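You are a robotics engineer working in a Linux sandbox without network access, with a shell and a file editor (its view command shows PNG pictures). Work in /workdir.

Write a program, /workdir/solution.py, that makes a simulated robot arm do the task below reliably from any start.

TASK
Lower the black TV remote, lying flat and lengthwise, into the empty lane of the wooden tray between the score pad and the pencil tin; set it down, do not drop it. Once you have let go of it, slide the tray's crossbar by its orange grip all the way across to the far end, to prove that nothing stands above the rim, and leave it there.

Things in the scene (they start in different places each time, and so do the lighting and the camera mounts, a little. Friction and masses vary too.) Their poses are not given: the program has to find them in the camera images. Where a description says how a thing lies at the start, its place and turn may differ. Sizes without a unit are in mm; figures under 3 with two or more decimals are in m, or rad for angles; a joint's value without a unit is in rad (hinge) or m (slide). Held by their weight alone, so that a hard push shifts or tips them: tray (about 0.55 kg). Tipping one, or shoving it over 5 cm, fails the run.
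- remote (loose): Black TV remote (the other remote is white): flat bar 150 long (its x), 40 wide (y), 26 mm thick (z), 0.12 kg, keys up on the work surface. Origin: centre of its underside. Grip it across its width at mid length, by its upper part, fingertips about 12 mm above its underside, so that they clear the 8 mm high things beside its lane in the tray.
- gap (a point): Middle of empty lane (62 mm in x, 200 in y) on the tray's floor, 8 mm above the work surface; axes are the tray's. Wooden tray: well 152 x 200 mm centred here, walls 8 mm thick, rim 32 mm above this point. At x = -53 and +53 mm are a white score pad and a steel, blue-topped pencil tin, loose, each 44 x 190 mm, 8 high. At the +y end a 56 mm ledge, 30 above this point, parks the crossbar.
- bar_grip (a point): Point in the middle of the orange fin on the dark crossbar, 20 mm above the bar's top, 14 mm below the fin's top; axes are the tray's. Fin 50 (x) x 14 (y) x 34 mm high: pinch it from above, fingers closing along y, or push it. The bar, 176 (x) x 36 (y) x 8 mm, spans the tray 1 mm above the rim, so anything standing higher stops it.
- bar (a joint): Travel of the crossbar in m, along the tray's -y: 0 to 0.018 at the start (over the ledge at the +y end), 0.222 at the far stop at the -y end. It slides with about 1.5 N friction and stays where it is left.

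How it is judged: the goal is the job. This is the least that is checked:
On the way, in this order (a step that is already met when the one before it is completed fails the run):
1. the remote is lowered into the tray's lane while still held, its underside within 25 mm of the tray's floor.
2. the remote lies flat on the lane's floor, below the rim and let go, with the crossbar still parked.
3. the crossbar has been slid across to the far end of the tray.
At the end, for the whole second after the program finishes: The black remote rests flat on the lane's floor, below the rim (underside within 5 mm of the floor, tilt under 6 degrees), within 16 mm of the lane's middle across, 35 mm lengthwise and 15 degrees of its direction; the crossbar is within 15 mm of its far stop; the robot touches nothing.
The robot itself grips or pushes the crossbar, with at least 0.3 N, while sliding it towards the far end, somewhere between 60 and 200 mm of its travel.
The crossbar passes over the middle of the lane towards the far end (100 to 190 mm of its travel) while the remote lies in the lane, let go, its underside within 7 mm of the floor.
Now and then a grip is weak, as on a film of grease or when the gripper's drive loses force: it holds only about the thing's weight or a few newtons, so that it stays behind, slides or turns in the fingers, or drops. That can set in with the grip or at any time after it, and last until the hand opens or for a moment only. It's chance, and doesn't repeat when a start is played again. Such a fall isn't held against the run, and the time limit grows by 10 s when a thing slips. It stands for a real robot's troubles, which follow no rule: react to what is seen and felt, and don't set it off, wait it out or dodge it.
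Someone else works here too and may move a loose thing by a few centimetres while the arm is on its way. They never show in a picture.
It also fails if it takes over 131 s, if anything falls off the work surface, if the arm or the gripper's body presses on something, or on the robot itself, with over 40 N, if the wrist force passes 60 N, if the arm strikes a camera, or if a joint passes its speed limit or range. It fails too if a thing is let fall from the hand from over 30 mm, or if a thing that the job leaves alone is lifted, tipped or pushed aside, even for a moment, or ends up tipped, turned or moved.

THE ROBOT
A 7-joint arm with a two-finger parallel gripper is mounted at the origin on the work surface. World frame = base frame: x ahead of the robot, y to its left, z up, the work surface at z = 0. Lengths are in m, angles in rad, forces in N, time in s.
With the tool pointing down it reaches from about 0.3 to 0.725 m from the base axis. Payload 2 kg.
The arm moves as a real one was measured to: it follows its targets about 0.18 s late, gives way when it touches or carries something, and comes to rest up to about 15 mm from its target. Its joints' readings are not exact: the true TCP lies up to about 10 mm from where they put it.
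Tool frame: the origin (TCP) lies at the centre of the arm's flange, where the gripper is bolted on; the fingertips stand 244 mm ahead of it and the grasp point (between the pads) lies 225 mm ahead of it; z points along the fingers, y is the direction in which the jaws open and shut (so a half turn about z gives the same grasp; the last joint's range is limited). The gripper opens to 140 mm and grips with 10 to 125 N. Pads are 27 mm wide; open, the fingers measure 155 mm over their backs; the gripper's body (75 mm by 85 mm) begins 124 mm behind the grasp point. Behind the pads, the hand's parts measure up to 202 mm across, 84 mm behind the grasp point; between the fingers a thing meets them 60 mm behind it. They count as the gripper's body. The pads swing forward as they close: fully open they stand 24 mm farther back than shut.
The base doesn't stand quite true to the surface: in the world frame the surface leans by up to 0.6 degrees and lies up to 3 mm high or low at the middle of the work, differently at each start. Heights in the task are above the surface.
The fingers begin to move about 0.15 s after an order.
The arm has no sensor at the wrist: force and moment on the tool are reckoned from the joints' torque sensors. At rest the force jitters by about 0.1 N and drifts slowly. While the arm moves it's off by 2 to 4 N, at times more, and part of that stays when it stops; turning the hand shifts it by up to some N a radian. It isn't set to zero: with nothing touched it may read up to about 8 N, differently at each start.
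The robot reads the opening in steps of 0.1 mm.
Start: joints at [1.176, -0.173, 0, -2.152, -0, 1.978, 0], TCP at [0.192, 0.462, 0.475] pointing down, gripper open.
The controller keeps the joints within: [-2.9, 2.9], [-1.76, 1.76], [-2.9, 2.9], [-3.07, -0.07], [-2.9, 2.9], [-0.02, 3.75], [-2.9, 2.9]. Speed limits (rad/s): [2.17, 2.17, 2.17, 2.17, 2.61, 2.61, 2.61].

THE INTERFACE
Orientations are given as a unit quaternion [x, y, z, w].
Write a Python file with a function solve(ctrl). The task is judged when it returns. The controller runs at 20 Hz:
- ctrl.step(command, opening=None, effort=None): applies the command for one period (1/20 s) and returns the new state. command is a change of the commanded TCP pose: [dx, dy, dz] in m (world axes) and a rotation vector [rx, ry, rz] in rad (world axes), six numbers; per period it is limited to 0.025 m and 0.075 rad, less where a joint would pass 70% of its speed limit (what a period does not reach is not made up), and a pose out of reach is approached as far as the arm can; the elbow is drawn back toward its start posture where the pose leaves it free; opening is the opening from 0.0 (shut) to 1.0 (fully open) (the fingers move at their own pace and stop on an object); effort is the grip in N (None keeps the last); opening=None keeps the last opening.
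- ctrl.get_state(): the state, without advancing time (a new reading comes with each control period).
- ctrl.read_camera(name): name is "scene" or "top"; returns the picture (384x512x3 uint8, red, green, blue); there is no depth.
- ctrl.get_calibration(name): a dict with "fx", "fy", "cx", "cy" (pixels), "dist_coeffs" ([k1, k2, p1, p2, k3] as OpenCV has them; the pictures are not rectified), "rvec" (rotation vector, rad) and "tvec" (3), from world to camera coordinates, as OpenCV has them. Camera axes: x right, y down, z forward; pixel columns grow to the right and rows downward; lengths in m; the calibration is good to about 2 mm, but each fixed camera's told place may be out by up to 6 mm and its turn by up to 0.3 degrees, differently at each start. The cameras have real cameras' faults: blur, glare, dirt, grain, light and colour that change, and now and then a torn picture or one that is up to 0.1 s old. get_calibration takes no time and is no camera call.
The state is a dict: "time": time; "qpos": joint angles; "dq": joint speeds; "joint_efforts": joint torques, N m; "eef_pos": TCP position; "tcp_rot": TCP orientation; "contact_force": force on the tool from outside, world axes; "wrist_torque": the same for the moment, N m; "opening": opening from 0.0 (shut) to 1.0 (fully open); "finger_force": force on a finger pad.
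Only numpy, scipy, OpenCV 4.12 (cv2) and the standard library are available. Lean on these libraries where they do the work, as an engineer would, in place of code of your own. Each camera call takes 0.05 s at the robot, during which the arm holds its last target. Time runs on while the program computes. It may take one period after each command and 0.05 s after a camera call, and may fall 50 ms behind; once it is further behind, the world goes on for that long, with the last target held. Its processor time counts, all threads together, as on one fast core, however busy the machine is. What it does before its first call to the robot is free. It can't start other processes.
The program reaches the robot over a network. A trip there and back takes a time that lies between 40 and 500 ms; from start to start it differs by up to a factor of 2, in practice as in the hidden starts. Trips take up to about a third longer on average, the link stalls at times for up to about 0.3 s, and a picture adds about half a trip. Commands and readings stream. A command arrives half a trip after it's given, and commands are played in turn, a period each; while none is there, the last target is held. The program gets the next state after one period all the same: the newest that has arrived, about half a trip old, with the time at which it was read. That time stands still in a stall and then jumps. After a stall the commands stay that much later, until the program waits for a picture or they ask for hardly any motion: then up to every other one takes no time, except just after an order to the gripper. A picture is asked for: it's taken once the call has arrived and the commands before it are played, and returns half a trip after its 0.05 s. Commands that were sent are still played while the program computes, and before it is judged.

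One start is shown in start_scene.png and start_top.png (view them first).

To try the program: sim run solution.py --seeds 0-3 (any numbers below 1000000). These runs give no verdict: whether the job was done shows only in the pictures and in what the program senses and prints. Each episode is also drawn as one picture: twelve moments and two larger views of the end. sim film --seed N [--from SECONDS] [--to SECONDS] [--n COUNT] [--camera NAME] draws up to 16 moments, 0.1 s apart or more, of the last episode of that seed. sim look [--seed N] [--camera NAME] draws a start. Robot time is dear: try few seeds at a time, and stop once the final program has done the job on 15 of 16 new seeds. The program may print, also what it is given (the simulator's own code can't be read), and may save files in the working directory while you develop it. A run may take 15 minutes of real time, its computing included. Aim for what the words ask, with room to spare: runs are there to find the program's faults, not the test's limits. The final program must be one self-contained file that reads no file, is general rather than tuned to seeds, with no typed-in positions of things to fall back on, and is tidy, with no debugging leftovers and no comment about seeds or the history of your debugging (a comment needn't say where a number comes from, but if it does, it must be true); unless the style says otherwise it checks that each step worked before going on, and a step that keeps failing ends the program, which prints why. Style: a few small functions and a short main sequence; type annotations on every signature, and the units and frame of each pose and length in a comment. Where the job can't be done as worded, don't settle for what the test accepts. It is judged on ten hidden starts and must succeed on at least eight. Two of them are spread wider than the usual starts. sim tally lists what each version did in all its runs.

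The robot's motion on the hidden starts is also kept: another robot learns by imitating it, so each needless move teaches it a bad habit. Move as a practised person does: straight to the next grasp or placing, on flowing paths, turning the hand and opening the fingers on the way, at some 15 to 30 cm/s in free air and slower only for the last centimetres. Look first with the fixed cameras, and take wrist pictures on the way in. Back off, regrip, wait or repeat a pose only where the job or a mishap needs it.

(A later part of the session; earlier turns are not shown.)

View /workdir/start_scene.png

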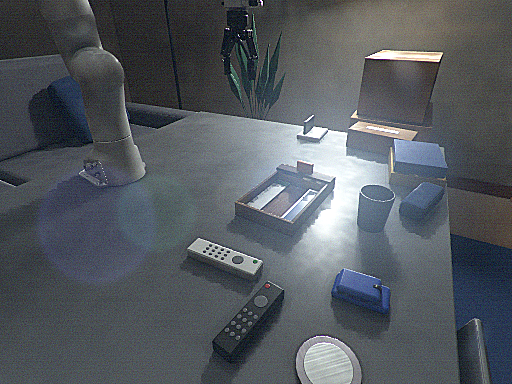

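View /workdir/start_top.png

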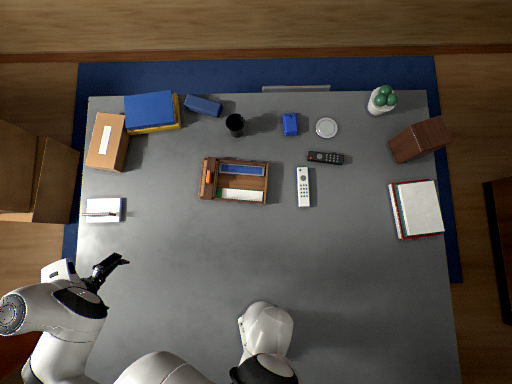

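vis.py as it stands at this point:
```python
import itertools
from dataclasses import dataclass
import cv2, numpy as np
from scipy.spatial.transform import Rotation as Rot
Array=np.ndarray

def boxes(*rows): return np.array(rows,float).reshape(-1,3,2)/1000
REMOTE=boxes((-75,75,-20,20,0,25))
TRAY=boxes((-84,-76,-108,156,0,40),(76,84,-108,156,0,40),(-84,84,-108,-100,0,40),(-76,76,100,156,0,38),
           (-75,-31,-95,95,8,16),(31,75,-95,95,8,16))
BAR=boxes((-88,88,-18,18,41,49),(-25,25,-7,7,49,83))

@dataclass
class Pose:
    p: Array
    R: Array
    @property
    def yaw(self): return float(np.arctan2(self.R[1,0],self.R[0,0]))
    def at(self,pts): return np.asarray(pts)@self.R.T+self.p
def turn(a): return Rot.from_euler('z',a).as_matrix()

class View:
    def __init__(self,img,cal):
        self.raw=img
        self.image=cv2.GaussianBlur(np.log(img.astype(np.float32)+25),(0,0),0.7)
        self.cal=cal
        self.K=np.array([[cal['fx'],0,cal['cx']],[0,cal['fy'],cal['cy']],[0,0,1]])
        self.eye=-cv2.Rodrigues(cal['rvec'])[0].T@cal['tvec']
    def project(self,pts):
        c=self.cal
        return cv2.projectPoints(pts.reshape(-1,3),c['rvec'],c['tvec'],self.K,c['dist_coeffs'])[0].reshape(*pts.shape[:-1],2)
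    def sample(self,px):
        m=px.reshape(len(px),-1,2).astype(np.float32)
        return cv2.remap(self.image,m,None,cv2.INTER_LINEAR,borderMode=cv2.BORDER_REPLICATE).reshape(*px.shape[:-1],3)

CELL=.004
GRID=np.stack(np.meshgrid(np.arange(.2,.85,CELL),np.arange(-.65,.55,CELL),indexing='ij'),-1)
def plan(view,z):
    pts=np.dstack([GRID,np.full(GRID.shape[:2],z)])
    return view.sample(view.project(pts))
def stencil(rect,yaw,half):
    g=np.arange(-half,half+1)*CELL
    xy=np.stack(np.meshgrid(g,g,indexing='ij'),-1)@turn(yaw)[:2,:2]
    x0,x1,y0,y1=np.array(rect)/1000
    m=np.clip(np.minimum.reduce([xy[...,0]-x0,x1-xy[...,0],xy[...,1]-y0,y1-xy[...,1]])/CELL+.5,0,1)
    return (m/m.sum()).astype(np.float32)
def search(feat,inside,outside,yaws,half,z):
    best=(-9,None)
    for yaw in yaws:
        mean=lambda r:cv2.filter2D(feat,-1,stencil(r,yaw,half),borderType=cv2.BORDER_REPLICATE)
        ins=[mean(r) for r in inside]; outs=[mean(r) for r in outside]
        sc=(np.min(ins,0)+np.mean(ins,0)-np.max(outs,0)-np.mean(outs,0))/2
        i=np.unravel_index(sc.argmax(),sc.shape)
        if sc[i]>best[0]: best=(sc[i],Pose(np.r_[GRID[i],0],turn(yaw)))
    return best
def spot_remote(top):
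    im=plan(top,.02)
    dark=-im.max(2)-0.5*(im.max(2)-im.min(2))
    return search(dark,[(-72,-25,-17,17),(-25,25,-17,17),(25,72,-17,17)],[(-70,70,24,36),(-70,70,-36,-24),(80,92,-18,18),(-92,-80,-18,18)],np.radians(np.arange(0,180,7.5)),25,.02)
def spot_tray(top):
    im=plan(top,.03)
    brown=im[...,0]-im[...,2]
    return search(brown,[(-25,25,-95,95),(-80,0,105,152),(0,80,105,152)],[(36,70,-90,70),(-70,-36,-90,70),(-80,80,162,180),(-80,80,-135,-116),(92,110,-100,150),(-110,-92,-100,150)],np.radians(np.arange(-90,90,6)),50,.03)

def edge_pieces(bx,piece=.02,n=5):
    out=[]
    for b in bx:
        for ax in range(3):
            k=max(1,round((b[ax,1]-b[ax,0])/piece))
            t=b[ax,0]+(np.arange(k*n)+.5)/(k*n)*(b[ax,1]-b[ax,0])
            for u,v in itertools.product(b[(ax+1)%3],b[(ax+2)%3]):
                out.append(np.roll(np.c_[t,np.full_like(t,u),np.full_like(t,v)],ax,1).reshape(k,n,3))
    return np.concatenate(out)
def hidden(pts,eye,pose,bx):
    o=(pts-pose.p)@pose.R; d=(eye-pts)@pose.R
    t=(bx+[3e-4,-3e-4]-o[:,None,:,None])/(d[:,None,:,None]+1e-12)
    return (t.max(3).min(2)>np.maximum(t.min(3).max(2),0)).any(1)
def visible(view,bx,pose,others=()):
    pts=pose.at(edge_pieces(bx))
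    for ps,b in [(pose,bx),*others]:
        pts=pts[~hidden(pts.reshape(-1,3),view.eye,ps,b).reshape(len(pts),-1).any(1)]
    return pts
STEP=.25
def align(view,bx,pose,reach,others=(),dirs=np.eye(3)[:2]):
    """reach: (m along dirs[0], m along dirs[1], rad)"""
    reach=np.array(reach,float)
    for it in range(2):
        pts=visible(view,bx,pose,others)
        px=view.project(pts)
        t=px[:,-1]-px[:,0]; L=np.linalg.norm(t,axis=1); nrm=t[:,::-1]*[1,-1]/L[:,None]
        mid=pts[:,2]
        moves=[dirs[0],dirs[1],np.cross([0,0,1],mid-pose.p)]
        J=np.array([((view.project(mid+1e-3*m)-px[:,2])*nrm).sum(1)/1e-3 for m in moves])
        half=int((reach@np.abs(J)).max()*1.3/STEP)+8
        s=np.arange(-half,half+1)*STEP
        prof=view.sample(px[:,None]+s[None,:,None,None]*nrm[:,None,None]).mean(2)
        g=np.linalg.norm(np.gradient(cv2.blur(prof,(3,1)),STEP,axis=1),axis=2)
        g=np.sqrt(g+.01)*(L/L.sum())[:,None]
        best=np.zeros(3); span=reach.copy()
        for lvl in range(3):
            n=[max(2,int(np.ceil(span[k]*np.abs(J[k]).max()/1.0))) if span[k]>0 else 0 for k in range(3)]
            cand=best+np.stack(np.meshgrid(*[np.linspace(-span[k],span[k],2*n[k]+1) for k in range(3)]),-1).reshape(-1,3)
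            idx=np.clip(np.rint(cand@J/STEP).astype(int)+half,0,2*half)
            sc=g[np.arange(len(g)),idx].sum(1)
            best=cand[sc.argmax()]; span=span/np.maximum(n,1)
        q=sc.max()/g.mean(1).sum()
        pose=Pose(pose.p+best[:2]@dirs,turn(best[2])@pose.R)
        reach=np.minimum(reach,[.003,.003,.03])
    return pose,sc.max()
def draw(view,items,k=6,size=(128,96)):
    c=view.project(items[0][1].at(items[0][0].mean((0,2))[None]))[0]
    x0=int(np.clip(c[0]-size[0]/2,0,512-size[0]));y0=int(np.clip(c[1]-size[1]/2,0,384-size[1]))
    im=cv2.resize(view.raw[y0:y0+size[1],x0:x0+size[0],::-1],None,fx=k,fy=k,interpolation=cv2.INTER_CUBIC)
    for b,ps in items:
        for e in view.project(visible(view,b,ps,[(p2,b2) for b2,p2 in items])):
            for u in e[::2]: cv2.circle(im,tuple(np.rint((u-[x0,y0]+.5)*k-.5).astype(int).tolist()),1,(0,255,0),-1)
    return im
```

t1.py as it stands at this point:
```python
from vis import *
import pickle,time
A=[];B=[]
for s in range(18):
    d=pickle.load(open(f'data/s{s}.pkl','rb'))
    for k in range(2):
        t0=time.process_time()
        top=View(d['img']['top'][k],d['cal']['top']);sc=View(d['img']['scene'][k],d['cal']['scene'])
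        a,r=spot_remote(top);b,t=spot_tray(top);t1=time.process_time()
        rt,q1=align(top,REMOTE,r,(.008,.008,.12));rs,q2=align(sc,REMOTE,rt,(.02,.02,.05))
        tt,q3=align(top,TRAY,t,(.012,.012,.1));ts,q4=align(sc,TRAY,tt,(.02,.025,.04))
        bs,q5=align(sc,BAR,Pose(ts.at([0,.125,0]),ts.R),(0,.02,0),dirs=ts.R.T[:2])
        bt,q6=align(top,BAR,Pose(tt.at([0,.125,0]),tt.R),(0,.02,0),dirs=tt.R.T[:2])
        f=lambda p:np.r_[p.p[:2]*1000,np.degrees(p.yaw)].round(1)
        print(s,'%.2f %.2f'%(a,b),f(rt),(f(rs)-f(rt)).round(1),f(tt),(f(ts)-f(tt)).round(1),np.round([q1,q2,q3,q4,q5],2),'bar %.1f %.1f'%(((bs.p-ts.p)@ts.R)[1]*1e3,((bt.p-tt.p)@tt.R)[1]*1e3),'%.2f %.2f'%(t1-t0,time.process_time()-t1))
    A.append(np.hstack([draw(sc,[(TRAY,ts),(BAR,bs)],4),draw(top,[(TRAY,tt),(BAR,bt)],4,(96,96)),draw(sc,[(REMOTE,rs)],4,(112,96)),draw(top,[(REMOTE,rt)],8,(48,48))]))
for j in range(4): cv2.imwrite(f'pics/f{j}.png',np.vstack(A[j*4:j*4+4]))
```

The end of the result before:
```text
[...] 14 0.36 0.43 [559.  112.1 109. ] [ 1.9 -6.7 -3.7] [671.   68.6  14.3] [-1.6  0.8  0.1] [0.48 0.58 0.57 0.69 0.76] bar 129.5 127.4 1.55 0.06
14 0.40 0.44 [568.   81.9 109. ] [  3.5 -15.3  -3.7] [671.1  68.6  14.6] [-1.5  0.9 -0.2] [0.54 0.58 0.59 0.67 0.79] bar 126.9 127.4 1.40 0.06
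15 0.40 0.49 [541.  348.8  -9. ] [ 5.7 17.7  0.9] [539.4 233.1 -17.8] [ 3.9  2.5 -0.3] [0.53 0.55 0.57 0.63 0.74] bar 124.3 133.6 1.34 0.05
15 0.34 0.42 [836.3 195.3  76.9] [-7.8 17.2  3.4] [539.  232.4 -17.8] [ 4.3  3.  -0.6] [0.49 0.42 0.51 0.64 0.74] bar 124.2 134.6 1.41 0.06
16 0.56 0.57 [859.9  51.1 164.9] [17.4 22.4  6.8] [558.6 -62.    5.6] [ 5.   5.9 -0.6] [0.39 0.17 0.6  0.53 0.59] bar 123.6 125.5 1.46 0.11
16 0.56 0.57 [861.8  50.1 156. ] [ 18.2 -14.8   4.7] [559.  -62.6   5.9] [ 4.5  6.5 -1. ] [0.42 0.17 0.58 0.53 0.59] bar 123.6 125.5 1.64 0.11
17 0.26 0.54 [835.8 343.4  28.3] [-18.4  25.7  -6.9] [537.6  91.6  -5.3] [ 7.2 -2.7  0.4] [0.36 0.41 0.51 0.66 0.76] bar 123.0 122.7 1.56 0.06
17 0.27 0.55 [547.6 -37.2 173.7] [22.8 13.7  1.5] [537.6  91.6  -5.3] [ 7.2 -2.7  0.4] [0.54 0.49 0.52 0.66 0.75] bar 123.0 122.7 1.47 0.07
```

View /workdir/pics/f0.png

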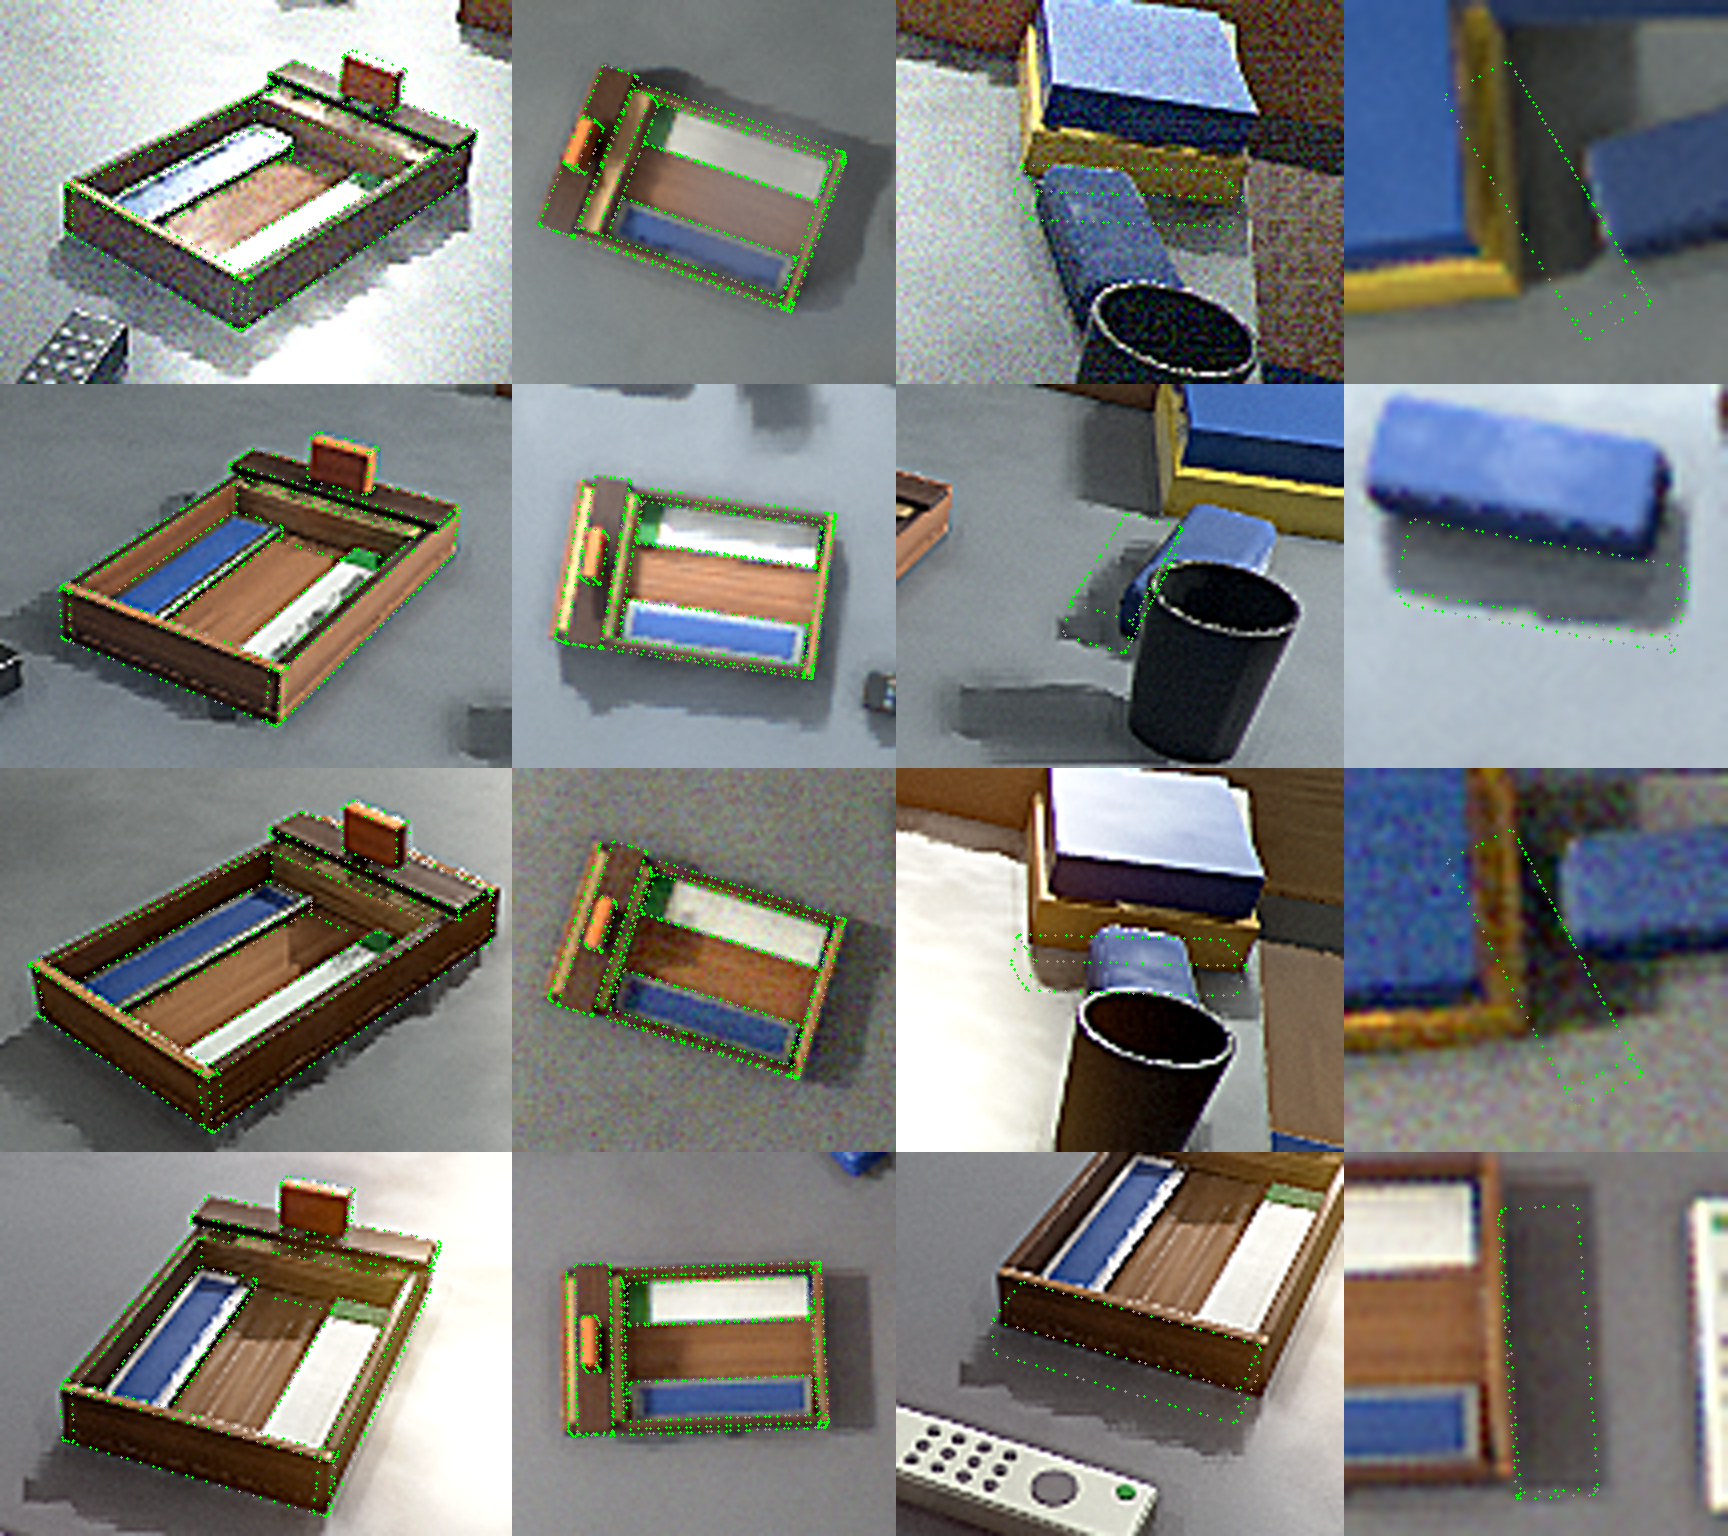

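```bash
cd /workdir; cat > t2.py <<'E'
from vis import *
import pickle
def back(v,uv,z):
    n=cv2.undistortPoints(np.array([[uv]],float),v.K,v.cal['dist_coeffs'])[0,0]
    d=cv2.Rodrigues(v.cal['rvec'])[0].T@np.r_[n,1]; return v.eye+d*(z-v.eye[2])/d[2]
out=[]
for s,a,b in [(3,(125,717-384),(203,680-384)),(14,(1202-1024,691-384),(1278-1024,710-384)),(2,(1292-1024,268),(1225-1024,262)),(9,(312,283),(282,241))]:
    d=pickle.load(open(f'data/s{s}.pkl','rb'))
    v=View(d['img']['scene'][0],d['cal']['scene'])
    A=back(v,a,.025);B=back(v,b,.025);c=(A+B)/2;c[2]=0
    p,q=align(v,REMOTE,Pose(c,turn(np.arctan2(*(A-B)[1::-1]))),(.02,.02,.25))
    g=np.stack(np.meshgrid(np.arange(-.1,.1,.00025),np.arange(.04,-.04,-.00025)),-1);g=np.dstack([g,np.full(g.shape[:2],.026)])
    im=cv2.remap(v.raw[...,::-1],v.project(p.at(g)).astype(np.float32),None,cv2.INTER_CUBIC)
    for x in range(0,800,40): cv2.line(im,(x,0),(x,10),(0,255,0))
    cv2.rectangle(im,(100,80),(700,240),(0,255,0))
    out.append(np.hstack([im,draw(v,[(REMOTE,p)],5,(128,64))]))
cv2.imwrite('pics/z.png',np.vstack(out))
E
python3 t2.py
```

View /workdir/pics/z.png

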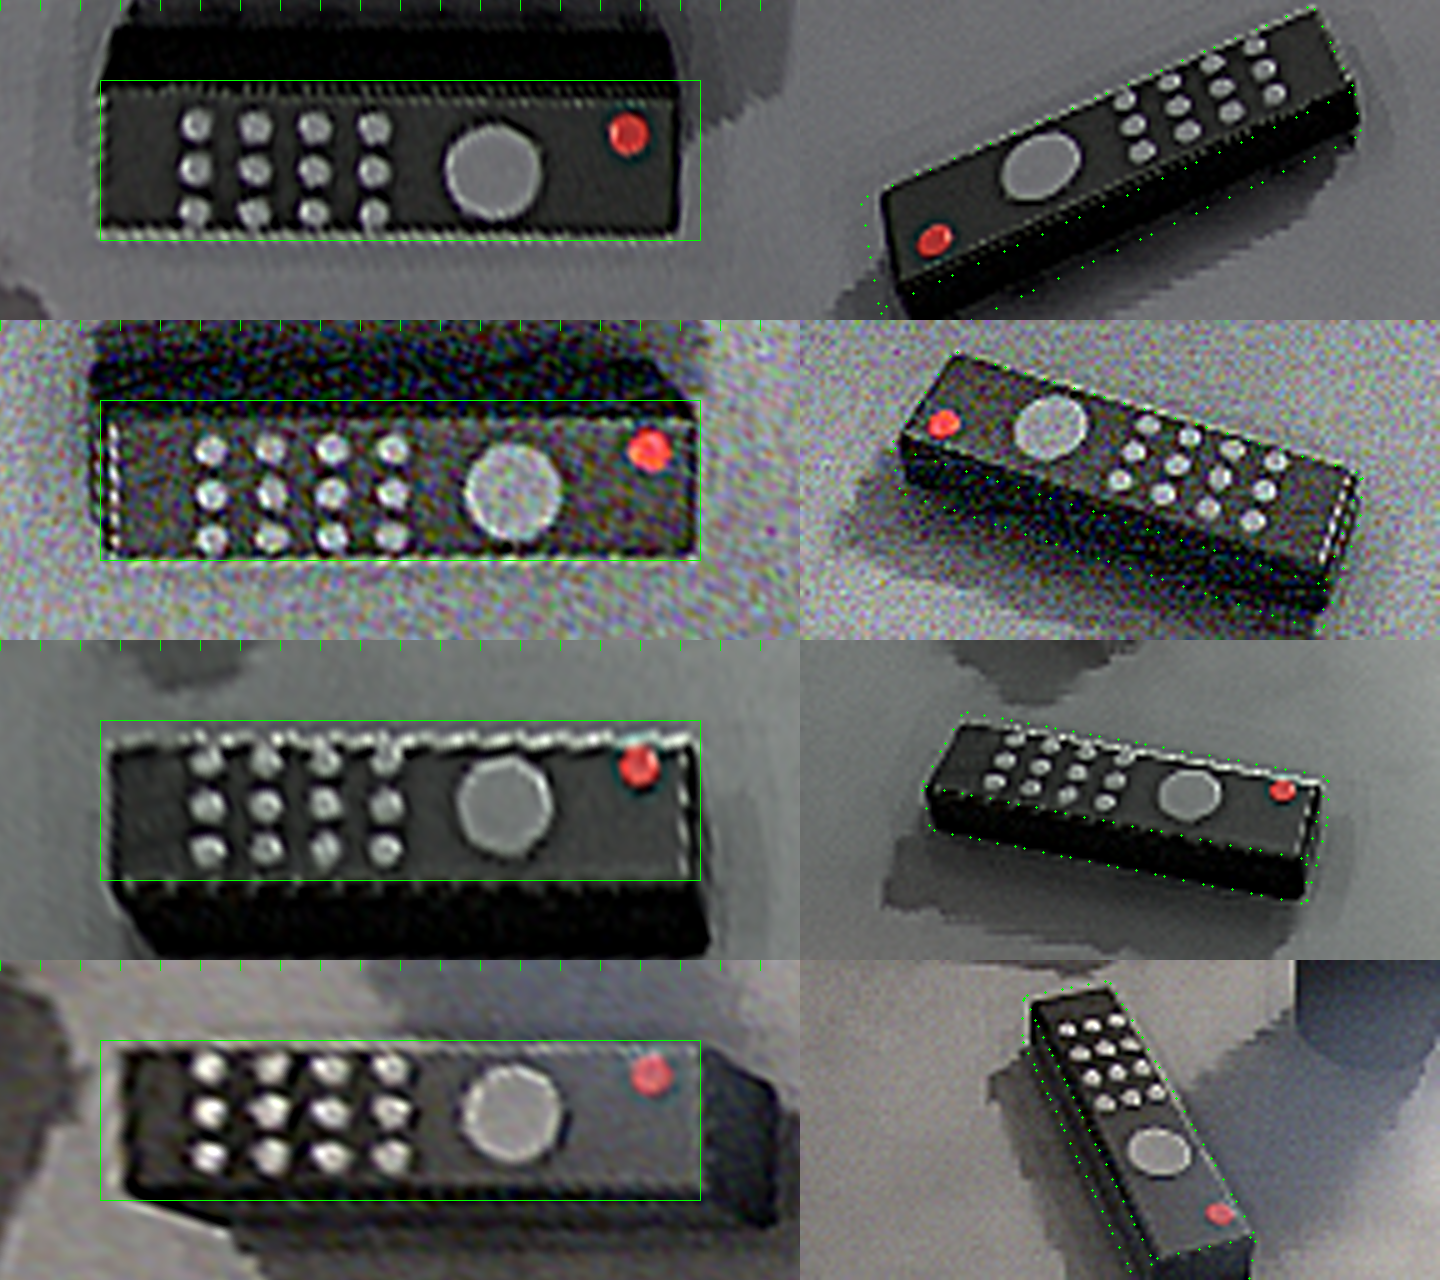

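```bash
cd /workdir; python3 - <<'E'
t=open('vis.py').read()
a=t.index('class View'); b=t.index('def edge_pieces')
t=t[:a]+'''class View:
    def __init__(self,img,cal):
        K=np.array([[cal['fx'],0,cal['cx']],[0,cal['fy'],cal['cy']],[0,0,1]])
        R=cv2.Rodrigues(cal['rvec'])[0]
        self.P=K@np.c_[R,cal['tvec']]
        self.eye=-R.T@cal['tvec']
        m=cv2.initUndistortRectifyMap(K,cal['dist_coeffs'],None,K,img.shape[1::-1],cv2.CV_32FC1)
        self.raw=cv2.remap(img,*m,cv2.INTER_CUBIC)
        self.image=cv2.GaussianBlur(np.log(self.raw.astype(np.float32)+25),(0,0),0.7)
        self.grey=self.image.mean(2); self.brown=self.image[...,0]-self.image[...,2]
    def project(self,pts):
        h=pts@self.P[:,:3].T+self.P[:,3]
        return h[...,:2]/h[...,2:]
    def sample(self,px):
        m=px.reshape(len(px),-1,2).astype(np.float32)
        return cv2.remap(self.image,m,None,cv2.INTER_LINEAR,borderMode=cv2.BORDER_REPLICATE).reshape(*px.shape[:-1],3)

def remote_face(cell,border,blur):
    x,y=np.meshgrid(np.arange(-72-border,72.1+border,.5),np.arange(-16-border,16.1+border,.5))
    f=np.where((abs(x)>75)|(abs(y)>20),.8,0.)
    for cx,cy,r,v in [(27,0,12,1),(61,10,4.5,.5)]+[(cx,cy,3.8,1) for cx in(-48,-33,-18,-3) for cy in(-11,0,11)]:
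        f[np.hypot(x-cx,y-cy)<r]=v
    k=int(cell*2000)
    return cv2.GaussianBlur(f,(0,0),blur*2)[::k,::k].astype(np.float32)
def tray_face():
    x,y=np.meshgrid(np.arange(-108,109,4),np.arange(-180,181,4))
    f=(abs(x)<=84)&(y>=-108)&(y<=156)&~((abs(x)>31)&(abs(x)<75)&(abs(y)<95))
    return cv2.GaussianBlur(f.astype(np.float32),(0,0),1)
def match(view,chan,face,cell,z,pose,reach,yaws):
    n=int(reach/cell); size=np.array(face.shape[::-1])+2*n
    best=(-1,pose)
    for yaw in yaws:
        R=turn(yaw)@pose.R
        corner=pose.p+R@np.r_[-(size-1)/2*cell,z]
        H=view.P@np.r_[np.c_[R[:,:2]*cell,corner],[[0,0,1]]]
        patch=cv2.warpPerspective(chan,H,size.tolist(),flags=cv2.INTER_LINEAR|cv2.WARP_INVERSE_MAP,borderMode=cv2.BORDER_REPLICATE)
        _,sc,_,at=cv2.minMaxLoc(cv2.matchTemplate(patch,face,cv2.TM_CCOEFF_NORMED))
        if sc>best[0]: best=(sc,Pose(pose.p+R[:,:2]@(np.array(at)-n)*cell,R))
    return best[1],best[0]
RC=remote_face(.004,12,3);RF=remote_face(.001,0,1.5);RT=remote_face(.001,10,3);TF=tray_face();RM=remote_face(.002,0,2)
MID=Pose(np.array([.5,0,0]),np.eye(3))
KEYZ=.0275
def spot_remote(top): return match(top,top.grey,RC,.004,KEYZ,MID,.55,np.radians(np.arange(0,360,6)))
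def spot_tray(top): return match(top,top.brown,TF,.004,.025,MID,.45,np.radians(np.arange(-90,90,5)))
def fine_remote(v,p,reach=.025,face=RF,da=6):
    p,q=match(v,v.grey,face,.001,KEYZ,p,reach,np.radians(np.arange(-da,da+.1,2)))
    return match(v,v.grey,face,.001,KEYZ,p,.003,np.radians(np.arange(-1.5,1.6,.5)))

'''+t[b:]
open('vis.py','w').write(t)
t=open('t1.py').read()
t=t.replace('a,r=spot_remote(top);b,t=spot_tray(top)','r,a=spot_remote(top);t,b=spot_tray(top)').replace("rt,q1=align(top,REMOTE,r,(.008,.008,.12));rs,q2=align(sc,REMOTE,rt,(.02,.02,.05))","rt,q1=fine_remote(top,r,.008,RT);rs,q2=fine_remote(sc,rt)")
open('t1.py','w').write(t)
E
python3 t1.py
```

View /workdir/pics/f3.png

```text
0 0.84 0.76 [ 518.  -116.9  -88.5] [-8.1  6.8  1. ] [548.7 145.1 -19.6] [-13.2   7.4   0.6] [0.86 0.66 0.44 0.7  0.82] bar 148.4 113.8 0.22 0.07
0 0.84 0.76 [ 518.  -116.9  -88.5] [-9.1  6.7  0.5] [548.7 145.1 -19.6] [-13.2   7.4   0.6] [0.86 0.65 0.44 0.7  0.83] bar 148.4 113.8 0.21 0.07
1 0.68 0.82 [ 391.6 -125.2 -103. ] [ 10.4 -12.7  -1. ] [525.9  93.1  -9.5] [  5.6 -13.   -0.4] [0.68 0.84 0.55 0.64 0.75] bar 121.9 124.6 0.20 0.07
1 0.68 0.82 [ 391.6 -125.2 -103. ] [ 10.4 -12.7  -1. ] [525.9  93.1  -9.5] [  5.6 -13.   -0.4] [0.68 0.83 0.55 0.64 0.75] bar 121.9 124.6 0.20 0.07
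2 0.67 0.83 [ 572.5 -245.3   14. ] [-5.9  3.9 -2. ] [456.9 -20.8 -16.5] [-6.8 -1.8  0.6] [0.67 0.79 0.64 0.76 0.78] bar 129.7 125.5 0.21 0.14
2 0.65 0.83 [ 572.4 -244.3   13.5] [-5.6  2.9 -1.5] [457.4 -21.  -16.2] [-6.8 -1.4  0.2] [0.66 0.79 0.63 0.75 0.78] bar 128.6 126.6 0.45 0.13
3 0.78 0.81 [ 511. -385. -122.] [ 5.   0.3 -1.5] [557.6  12.6   2.9] [1.3 0.4 0.8] [0.78 0.84 0.59 0.68 0.77] bar 125.9 128.0 0.37 0.13
3 0.78 0.81 [ 511. -385. -122.] [ 5.   0.3 -1.5] [558.   12.6   3.2] [0.2 0.4 0. ] [0.78 0.84 0.59 0.69 0.77] bar 125.9 128.0 0.45 0.12
4 0.64 0.84 [ 572.6 -191.9   38. ] [1.3 4.8 0. ] [459.3  54.   -2.6] [-2.8  7.8  0.6] [0.66 0.69 0.55 0.69 0.78] bar 133.4 129.6 0.37 0.13
4 0.63 0.84 [455.  -76.1 177.5] [ 24.7 -16.9  -7.5] [459.3  54.   -2.6] [-2.8  7.8  1. ] [0.6  0.14 0.56 0.69 0.79] bar 133.4 129.6 0.48 0.13
5 0.64 0.79 [ 489.9 -305.8    4. ] [ 8.  -9.2  1. ] [577.8  59.7  -8.6] [ 0.  -3.5  0.2] [0.61 0.86 0.52 0.66 0.7 ] bar 122.7 123.0 0.35 0.13
5 0.64 0.80 [ 489.9 -305.8    4. ] [ 8.  -9.2  1.5] [578.2  59.4  -8.4] [-0.2 -2.4  0. ] [0.61 0.85 0.53 0.66 0.71] bar 120.5 123.8 0.45 0.14
6 0.81 0.83 [ 623.7 -105.7 -158.5] [1.7 6.1 2. ] [487.5 141.2  -4.9] [-2.2  9.  -0.3] [0.83 0.44 0.55 0.65 0.73] bar 124.3 123.0 0.38 0.08
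6 0.85 0.83 [ 623.7 -105.7 -158. ] [1.7 6.2 1. ] [487.5 141.2  -4.9] [-1.8  9.4 -0.1] [0.87 0.44 0.55 0.65 0.72] bar 123.9 123.0 0.23 0.08
7 0.68 0.84 [ 556.5 -146.4 -130.5] [0.9 4.4 2. ] [565.8 133.5 -10.9] [-1.1  6.5 -0.2] [0.68 0.31 0.54 0.69 0.84] bar 136.8 114.6 0.20 0.07
7 0.69 0.84 [ 556.5 -146.4 -130.5] [0.9 4.4 2. ] [566.  133.9 -11.1] [-0.9  7.3  0.2] [0.68 0.31 0.57 0.68 0.84] bar 136.1 113.6 0.20 0.07
8 0.91 0.86 [ 515. -209.   91.] [10.  -0.8 -0.5] [493.5 127.   11.6] [ 9.  -6.3 -0.2] [0.91 0.77 0.63 0.76 0.87] bar 131.9 115.5 0.20 0.07
8 0.92 0.86 [ 516. -209.   91.] [ 9.  -0.8 -0.5] [493.5 127.   11.6] [ 9.  -6.3 -0.2] [0.92 0.77 0.63 0.76 0.87] bar 131.9 116.1 0.20 0.07
9 0.61 0.79 [ 665.  -135.4  -48. ] [-7.   2.  -2.5] [525.8  97.2  11.1] [-12.8   2.   -0.2] [0.59 0.67 0.54 0.69 0.8 ] bar 124.2 124.6 0.19 0.07
9 0.62 0.78 [ 665.  -135.4  -48. ] [-7.   2.  -2.5] [525.8  97.5  10.9] [-12.6   0.9   0.2] [0.6  0.66 0.54 0.69 0.81] bar 124.3 124.6 0.19 0.07
10 0.75 0.82 [ 535.5 -210.4   33. ] [ 3.1  4.4 -0.5] [558.9  94.7 -14.1] [ 0.3  8.9 -0.4] [0.77 0.62 0.54 0.73 0.8 ] bar 129.6 127.6 0.20 0.11
10 0.75 0.82 [ 535.5 -210.4   32.5] [3.1 4.4 0. ] [558.9  94.7 -14.1] [ 0.3  8.9 -0.4] [0.77 0.62 0.54 0.73 0.8 ] bar 129.6 128.7 0.37 0.12
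11 0.62 0.79 [453.4  15.1 161.5] [29.  -2.3 -2. ] [486.8 139.8 -18.8] [ 6.5 -9.8  0.2] [0.52 0.24 0.45 0.74 0.76] bar 130.6 114.6 0.32 0.08
11 0.61 0.80 [438.2  20.1 -19.5] [33.7 20.8  7.5] [487.4 139.8 -18.4] [ 6.9 -8.3 -0.5] [0.51 0.17 0.45 0.74 0.76] bar 128.6 114.6 0.20 0.07
12 0.63 0.83 [487.9 201.9 -81. ] [-19.9   4.9   7.5] [423.3 215.7   7.3] [  4.1 -12.2  -0.2] [0.58 0.25 0.64 0.61 0.69] bar 123.9 113.9 0.21 0.07
12 0.64 0.82 [487.8 202.9 -81. ] [-19.7   4.    7.5] [423.3 215.7   7.3] [  4.1 -12.2  -0.2] [0.58 0.25 0.64 0.61 0.68] bar 123.9 114.2 0.21 0.07
13 0.80 0.80 [ 458.6 -179.    74. ] [-3.  -3.3  0.5] [645.6 143.1  -8.9] [-7.2 -3.9 -0.8] [0.78 0.84 0.55 0.69 0.8 ] bar 131.8 116.3 0.20 0.11
13 0.80 0.81 [ 459.6 -179.3   75. ] [-3.7 -2.1 -0.5] [646.5 144.6  -9.4] [-8.2 -5.6 -0.4] [0.79 0.84 0.57 0.69 0.8 ] bar 131.8 114.6 0.37 0.10
14 0.60 0.80 [ 600.8 -327.2 -172. ] [-1.7 -2.3  1. ] [670.7  68.4  14.4] [-1.2  0.5  0.2] [0.59 0.88 0.57 0.68 0.77] bar 129.5 127.4 0.30 0.14
14 0.64 0.80 [ 600.9 -328.2 -171.5] [-1.8 -1.3  1. ] [670.7  68.4  14.4] [-1.5  0.9  0.2] [0.65 0.87 0.59 0.67 0.8 ] bar 126.9 127.4 0.44 0.14
15 0.70 0.85 [ 447.6 -303.7   72. ] [ 12.4 -12.3   4.5] [538.5 232.3 -18.3] [5. 3. 0.] [0.63 0.86 0.57 0.63 0.73] bar 124.2 134.6 0.35 0.07
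15 0.70 0.85 [ 447.6 -303.7   72. ] [ 12.4 -12.3   5. ] [538.5 232.  -18.1] [5. 3. 0.] [0.64 0.86 0.51 0.63 0.73] bar 125.5 135.6 0.21 0.07
16 0.76 0.83 [ 456.7 -331.9   53. ] [9.8 6.3 0. ] [558.7 -61.8   5.6] [ 5.   5.6 -0.6] [0.71 0.91 0.6  0.53 0.59] bar 123.6 124.6 0.21 0.17
16 0.76 0.84 [ 456.7 -331.9   52.5] [9.9 6.3 0.5] [558.4 -62.8   5.6] [ 5.5  6.8 -0.8] [0.71 0.9  0.58 0.53 0.59] bar 123.6 125.5 0.41 0.13
17 0.82 0.83 [ 424.6 -251.8 -123.5] [11.7 -7.7  0.5] [538.2  91.8  -5.2] [ 6.7 -3.4  0.4] [0.83 0.61 0.51 0.66 0.76] bar 124.3 124.0 0.35 0.10
17 0.84 0.83 [ 424.6 -251.8 -123.5] [11.7 -7.7  0.5] [538.2  91.8  -5.2] [ 6.7 -3.4  0.4] [0.84 0.6  0.52 0.65 0.75] bar 124.3 123.3 0.36 0.10
```

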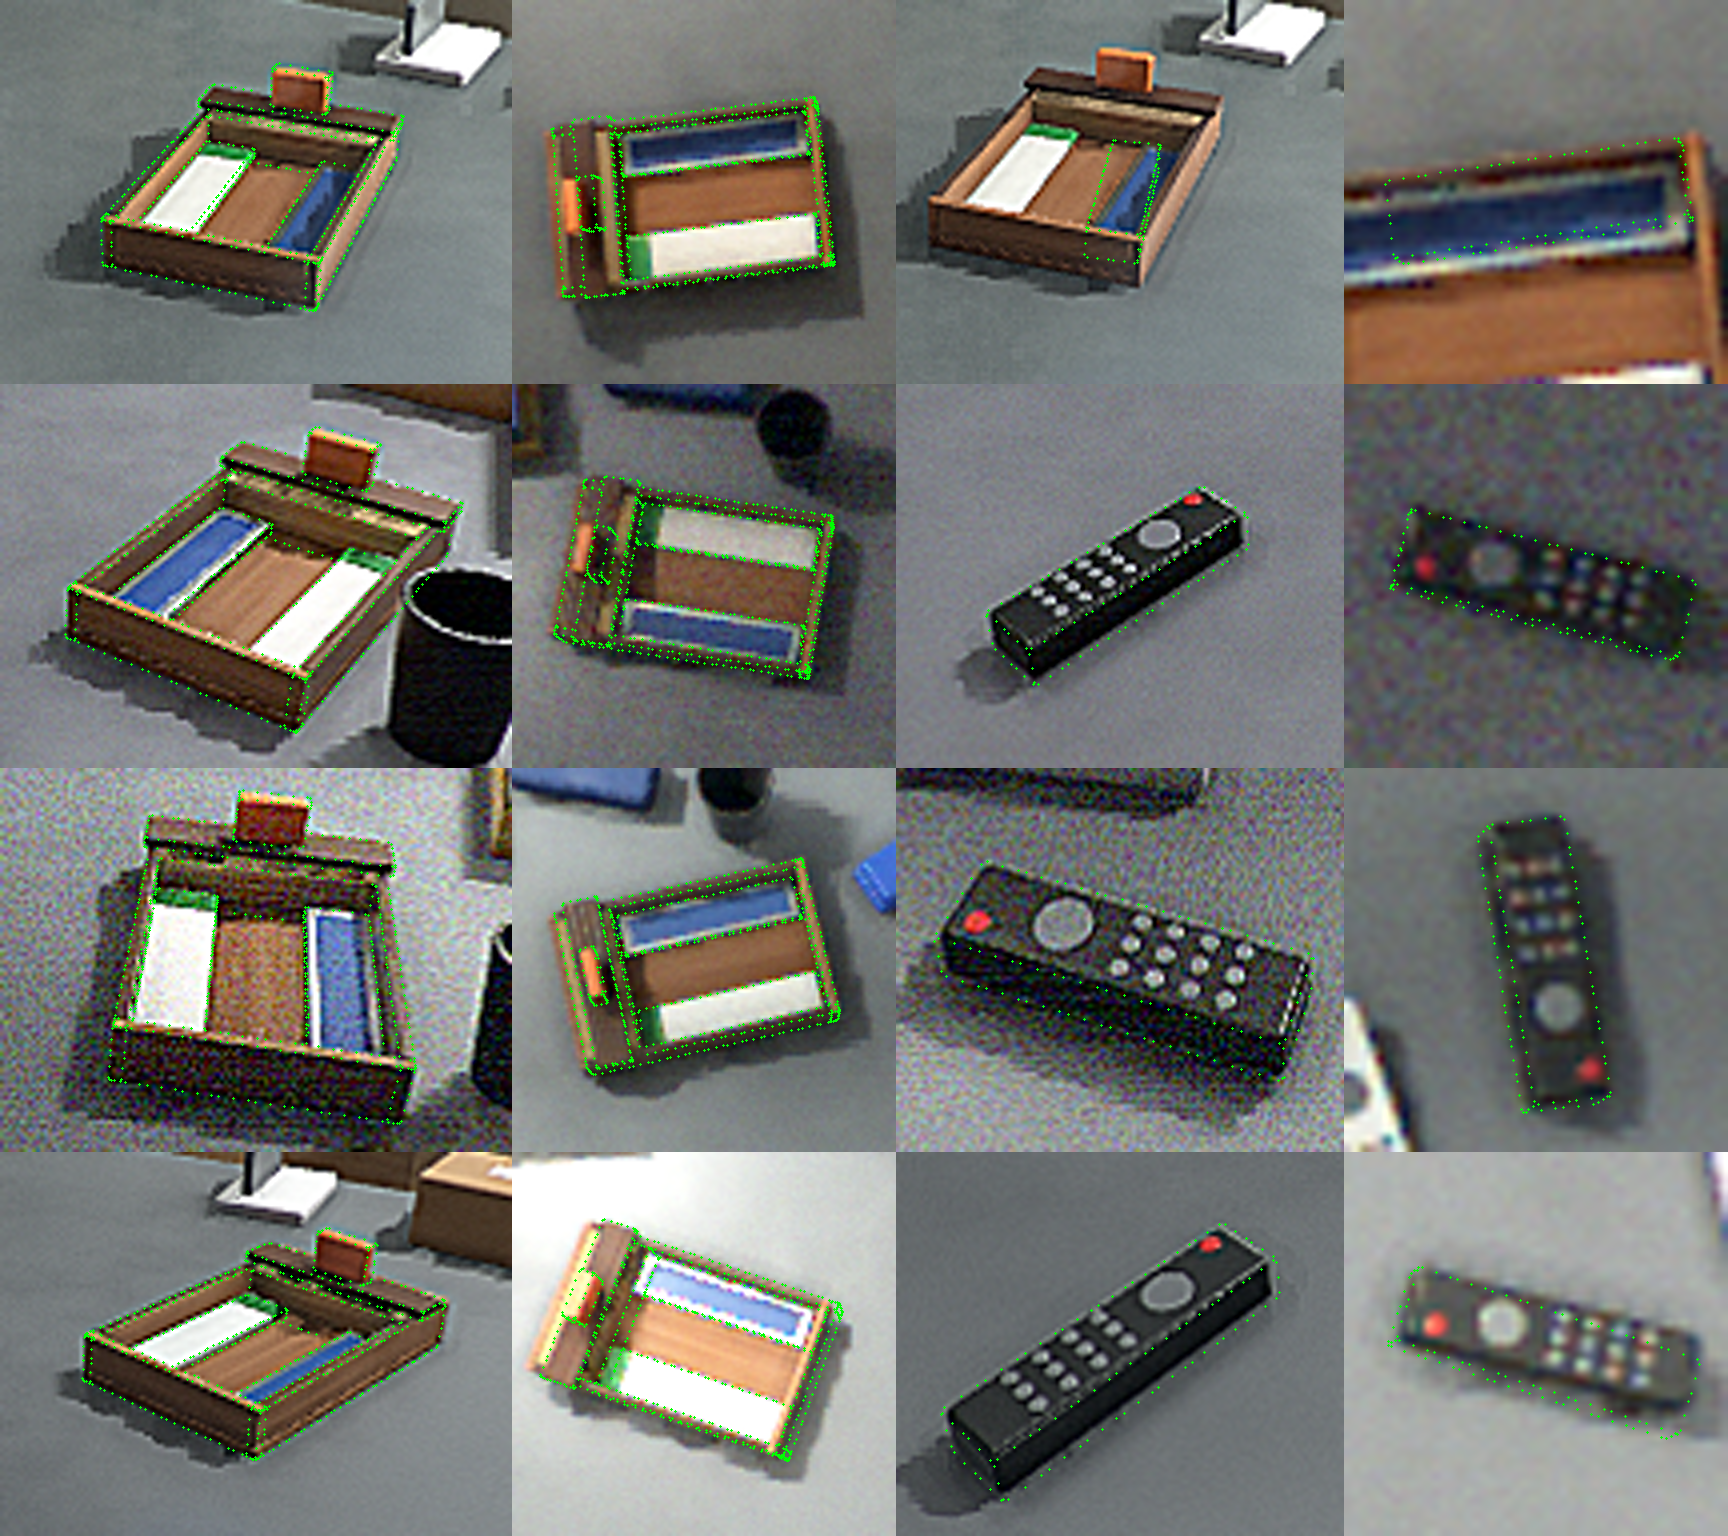

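```bash
cd /workdir; sed -i 's/RC=remote_face(.004,12,3)/RC=remote_face(.003,0,2.5)/; s/RC,.004,KEYZ,MID,.55,np.radians(np.arange(0,360,6))/RC,.003,KEYZ,MID,.5,np.radians(np.arange(0,360,5))/; s/RT=remote_face(.001,10,3)/RT=remote_face(.001,0,2.5)/' vis.py; python3 t1.py | cut -c1-200 | awk 'NR%2==1'; cat > t3.py <<'E'
from vis import *
import pickle
acc={}
for s in range(18):
    d=pickle.load(open(f'data/s{s}.pkl','rb'))
    top=View(d['img']['top'][0],d['cal']['top']);sc=View(d['img']['scene'][0],d['cal']['scene'])
    t,b=spot_tray(top);tt,q3=align(top,TRAY,t,(.012,.012,.1));ts,q4=align(sc,TRAY,tt,(.02,.025,.04))
    for n,v,p in(('t',top,tt),('s',sc,ts)):
      for z in(.04,.016):
        g=np.stack(np.meshgrid(np.arange(-.13,.19,.0004),np.arange(-.11,.11,.0004)),-1)[...,::-1];g=np.dstack([g,np.full(g.shape[:2],z)])
        acc.setdefault((n,z),[]).append(cv2.remap(v.raw[...,::-1],v.project(p.at(g)).astype(np.float32),None,cv2.INTER_CUBIC))
o=[]
for k,v in acc.items():
    im=np.mean(v,0).clip(0,255).astype(np.uint8).copy()
    for y in(-108,-100,-95,95,100,108,156,164): x=int((y+130)/.4);cv2.line(im,(x,0),(x,70),(0,255,0));cv2.line(im,(x,260),(x,290),(0,255,0))
    for y in(-84,-76,-31,31,76,84): x=int((y+110)/.4);cv2.line(im,(0,x),(60,x),(0,255,0));cv2.line(im,(300,x),(330,x),(0,255,0))
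    o.append(im)
cv2.imwrite('pics/z.png',np.vstack([np.hstack(o[:2]),np.hstack(o[2:])]))
E
python3 t3.py
```

View /workdir/pics/z.png

```text
0 0.90 0.76 [ 520. -116.  -89.] [-10.4   6.5   1.5] [548.7 145.1 -19.6] [-13.2   7.4   0.6] [0.93 0.66 0.44 0.7  0.82] bar 148.4 113.8 0.34 0.08
1 0.92 0.82 [ 396.  -125.4 -104. ] [  6.1 -12.8   0. ] [525.9  93.1  -9.5] [  5.6 -13.   -0.4] [0.94 0.85 0.55 0.64 0.75] bar 121.9 124.6 0.34 0.08
2 0.86 0.83 [ 572.8 -240.    11. ] [-6.8 -1.6  1. ] [456.9 -20.8 -16.5] [-6.8 -1.8  0.6] [0.84 0.79 0.64 0.76 0.78] bar 129.7 125.5 0.30 0.12
3 0.93 0.81 [ 513.7 -386.7 -124. ] [2.5 1.9 0.5] [557.6  12.6   2.9] [1.3 0.4 0.8] [0.95 0.84 0.59 0.68 0.77] bar 125.9 128.0 0.46 0.12
4 0.92 0.84 [ 574.  -192.4   39. ] [ 0.  5. -1.] [459.3  54.   -2.6] [-2.8  7.8  0.6] [0.95 0.69 0.55 0.69 0.78] bar 133.4 129.6 0.48 0.12
5 0.91 0.79 [ 491.9 -308.9    5.5] [ 5.6 -6.5 -0.5] [577.8  59.7  -8.6] [ 0.  -3.5  0.2] [0.93 0.86 0.52 0.66 0.7 ] bar 122.7 123.0 0.46 0.12
6 0.89 0.83 [ 624.7 -105.7 -158.5] [0.8 5.8 2. ] [487.5 141.2  -4.9] [-2.2  9.  -0.3] [0.9  0.44 0.55 0.65 0.73] bar 124.3 123.0 0.44 0.07
7 0.93 0.84 [ 557.5 -146.2 -131. ] [0.3 3.6 2.5] [565.8 133.5 -10.9] [-1.1  6.5 -0.2] [0.95 0.31 0.54 0.69 0.84] bar 136.8 114.6 0.31 0.07
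8 0.91 0.86 [ 517. -208.   91.] [ 8.1 -1.9 -0.5] [493.5 127.   11.6] [ 9.  -6.3 -0.2] [0.95 0.77 0.63 0.76 0.87] bar 131.9 115.5 0.29 0.07
9 0.88 0.79 [ 668.7 -132.6  -50. ] [-10.   -0.5   0. ] [525.8  97.2  11.1] [-12.8   2.   -0.2] [0.9  0.67 0.54 0.69 0.8 ] bar 124.2 124.6 0.30 0.07
10 0.91 0.82 [ 536.2 -210.2   32.5] [2.3 3.8 0. ] [558.9  94.7 -14.1] [ 0.3  8.9 -0.4] [0.95 0.62 0.54 0.73 0.8 ] bar 129.6 127.6 0.30 0.11
11 0.77 0.79 [ 591.2 -150.6  -52. ] [ 2.9 -6.7  2. ] [486.8 139.8 -18.8] [ 6.5 -9.8  0.2] [0.79 0.76 0.45 0.74 0.76] bar 130.6 114.6 0.43 0.07
12 0.87 0.83 [ 449.9 -471.2 -175. ] [ 1.2 -2.9  0.5] [423.3 215.7   7.3] [  4.1 -12.2  -0.2] [0.91 0.73 0.64 0.61 0.69] bar 123.9 113.9 0.31 0.07
13 0.87 0.80 [ 462.6 -178.4   75. ] [-7.1 -3.3 -0.5] [645.6 143.1  -8.9] [-7.2 -3.9 -0.8] [0.9  0.85 0.55 0.69 0.8 ] bar 131.8 116.3 0.29 0.10
14 0.89 0.80 [ 602.4 -327.2 -171. ] [-2.7 -2.4  0.5] [670.7  68.4  14.4] [-1.2  0.5  0.2] [0.94 0.87 0.57 0.68 0.77] bar 129.5 127.4 0.43 0.12
15 0.88 0.85 [ 455.3 -305.9   77. ] [  4.8 -10.3  -0.5] [538.5 232.3 -18.3] [5. 3. 0.] [0.93 0.86 0.57 0.63 0.73] bar 124.2 134.6 0.43 0.06
16 0.88 0.83 [ 460.8 -335.    54. ] [ 5.6  9.5 -1. ] [558.7 -61.8   5.6] [ 5.   5.6 -0.6] [0.92 0.91 0.6  0.53 0.59] bar 123.6 124.6 0.30 0.16
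17 0.95 0.83 [ 426.  -252.1 -124.5] [ 9.6 -7.3  1.5] [538.2  91.8  -5.2] [ 6.7 -3.4  0.4] [0.96 0.61 0.51 0.66 0.76] bar 124.3 124.0 0.43 0.10
```

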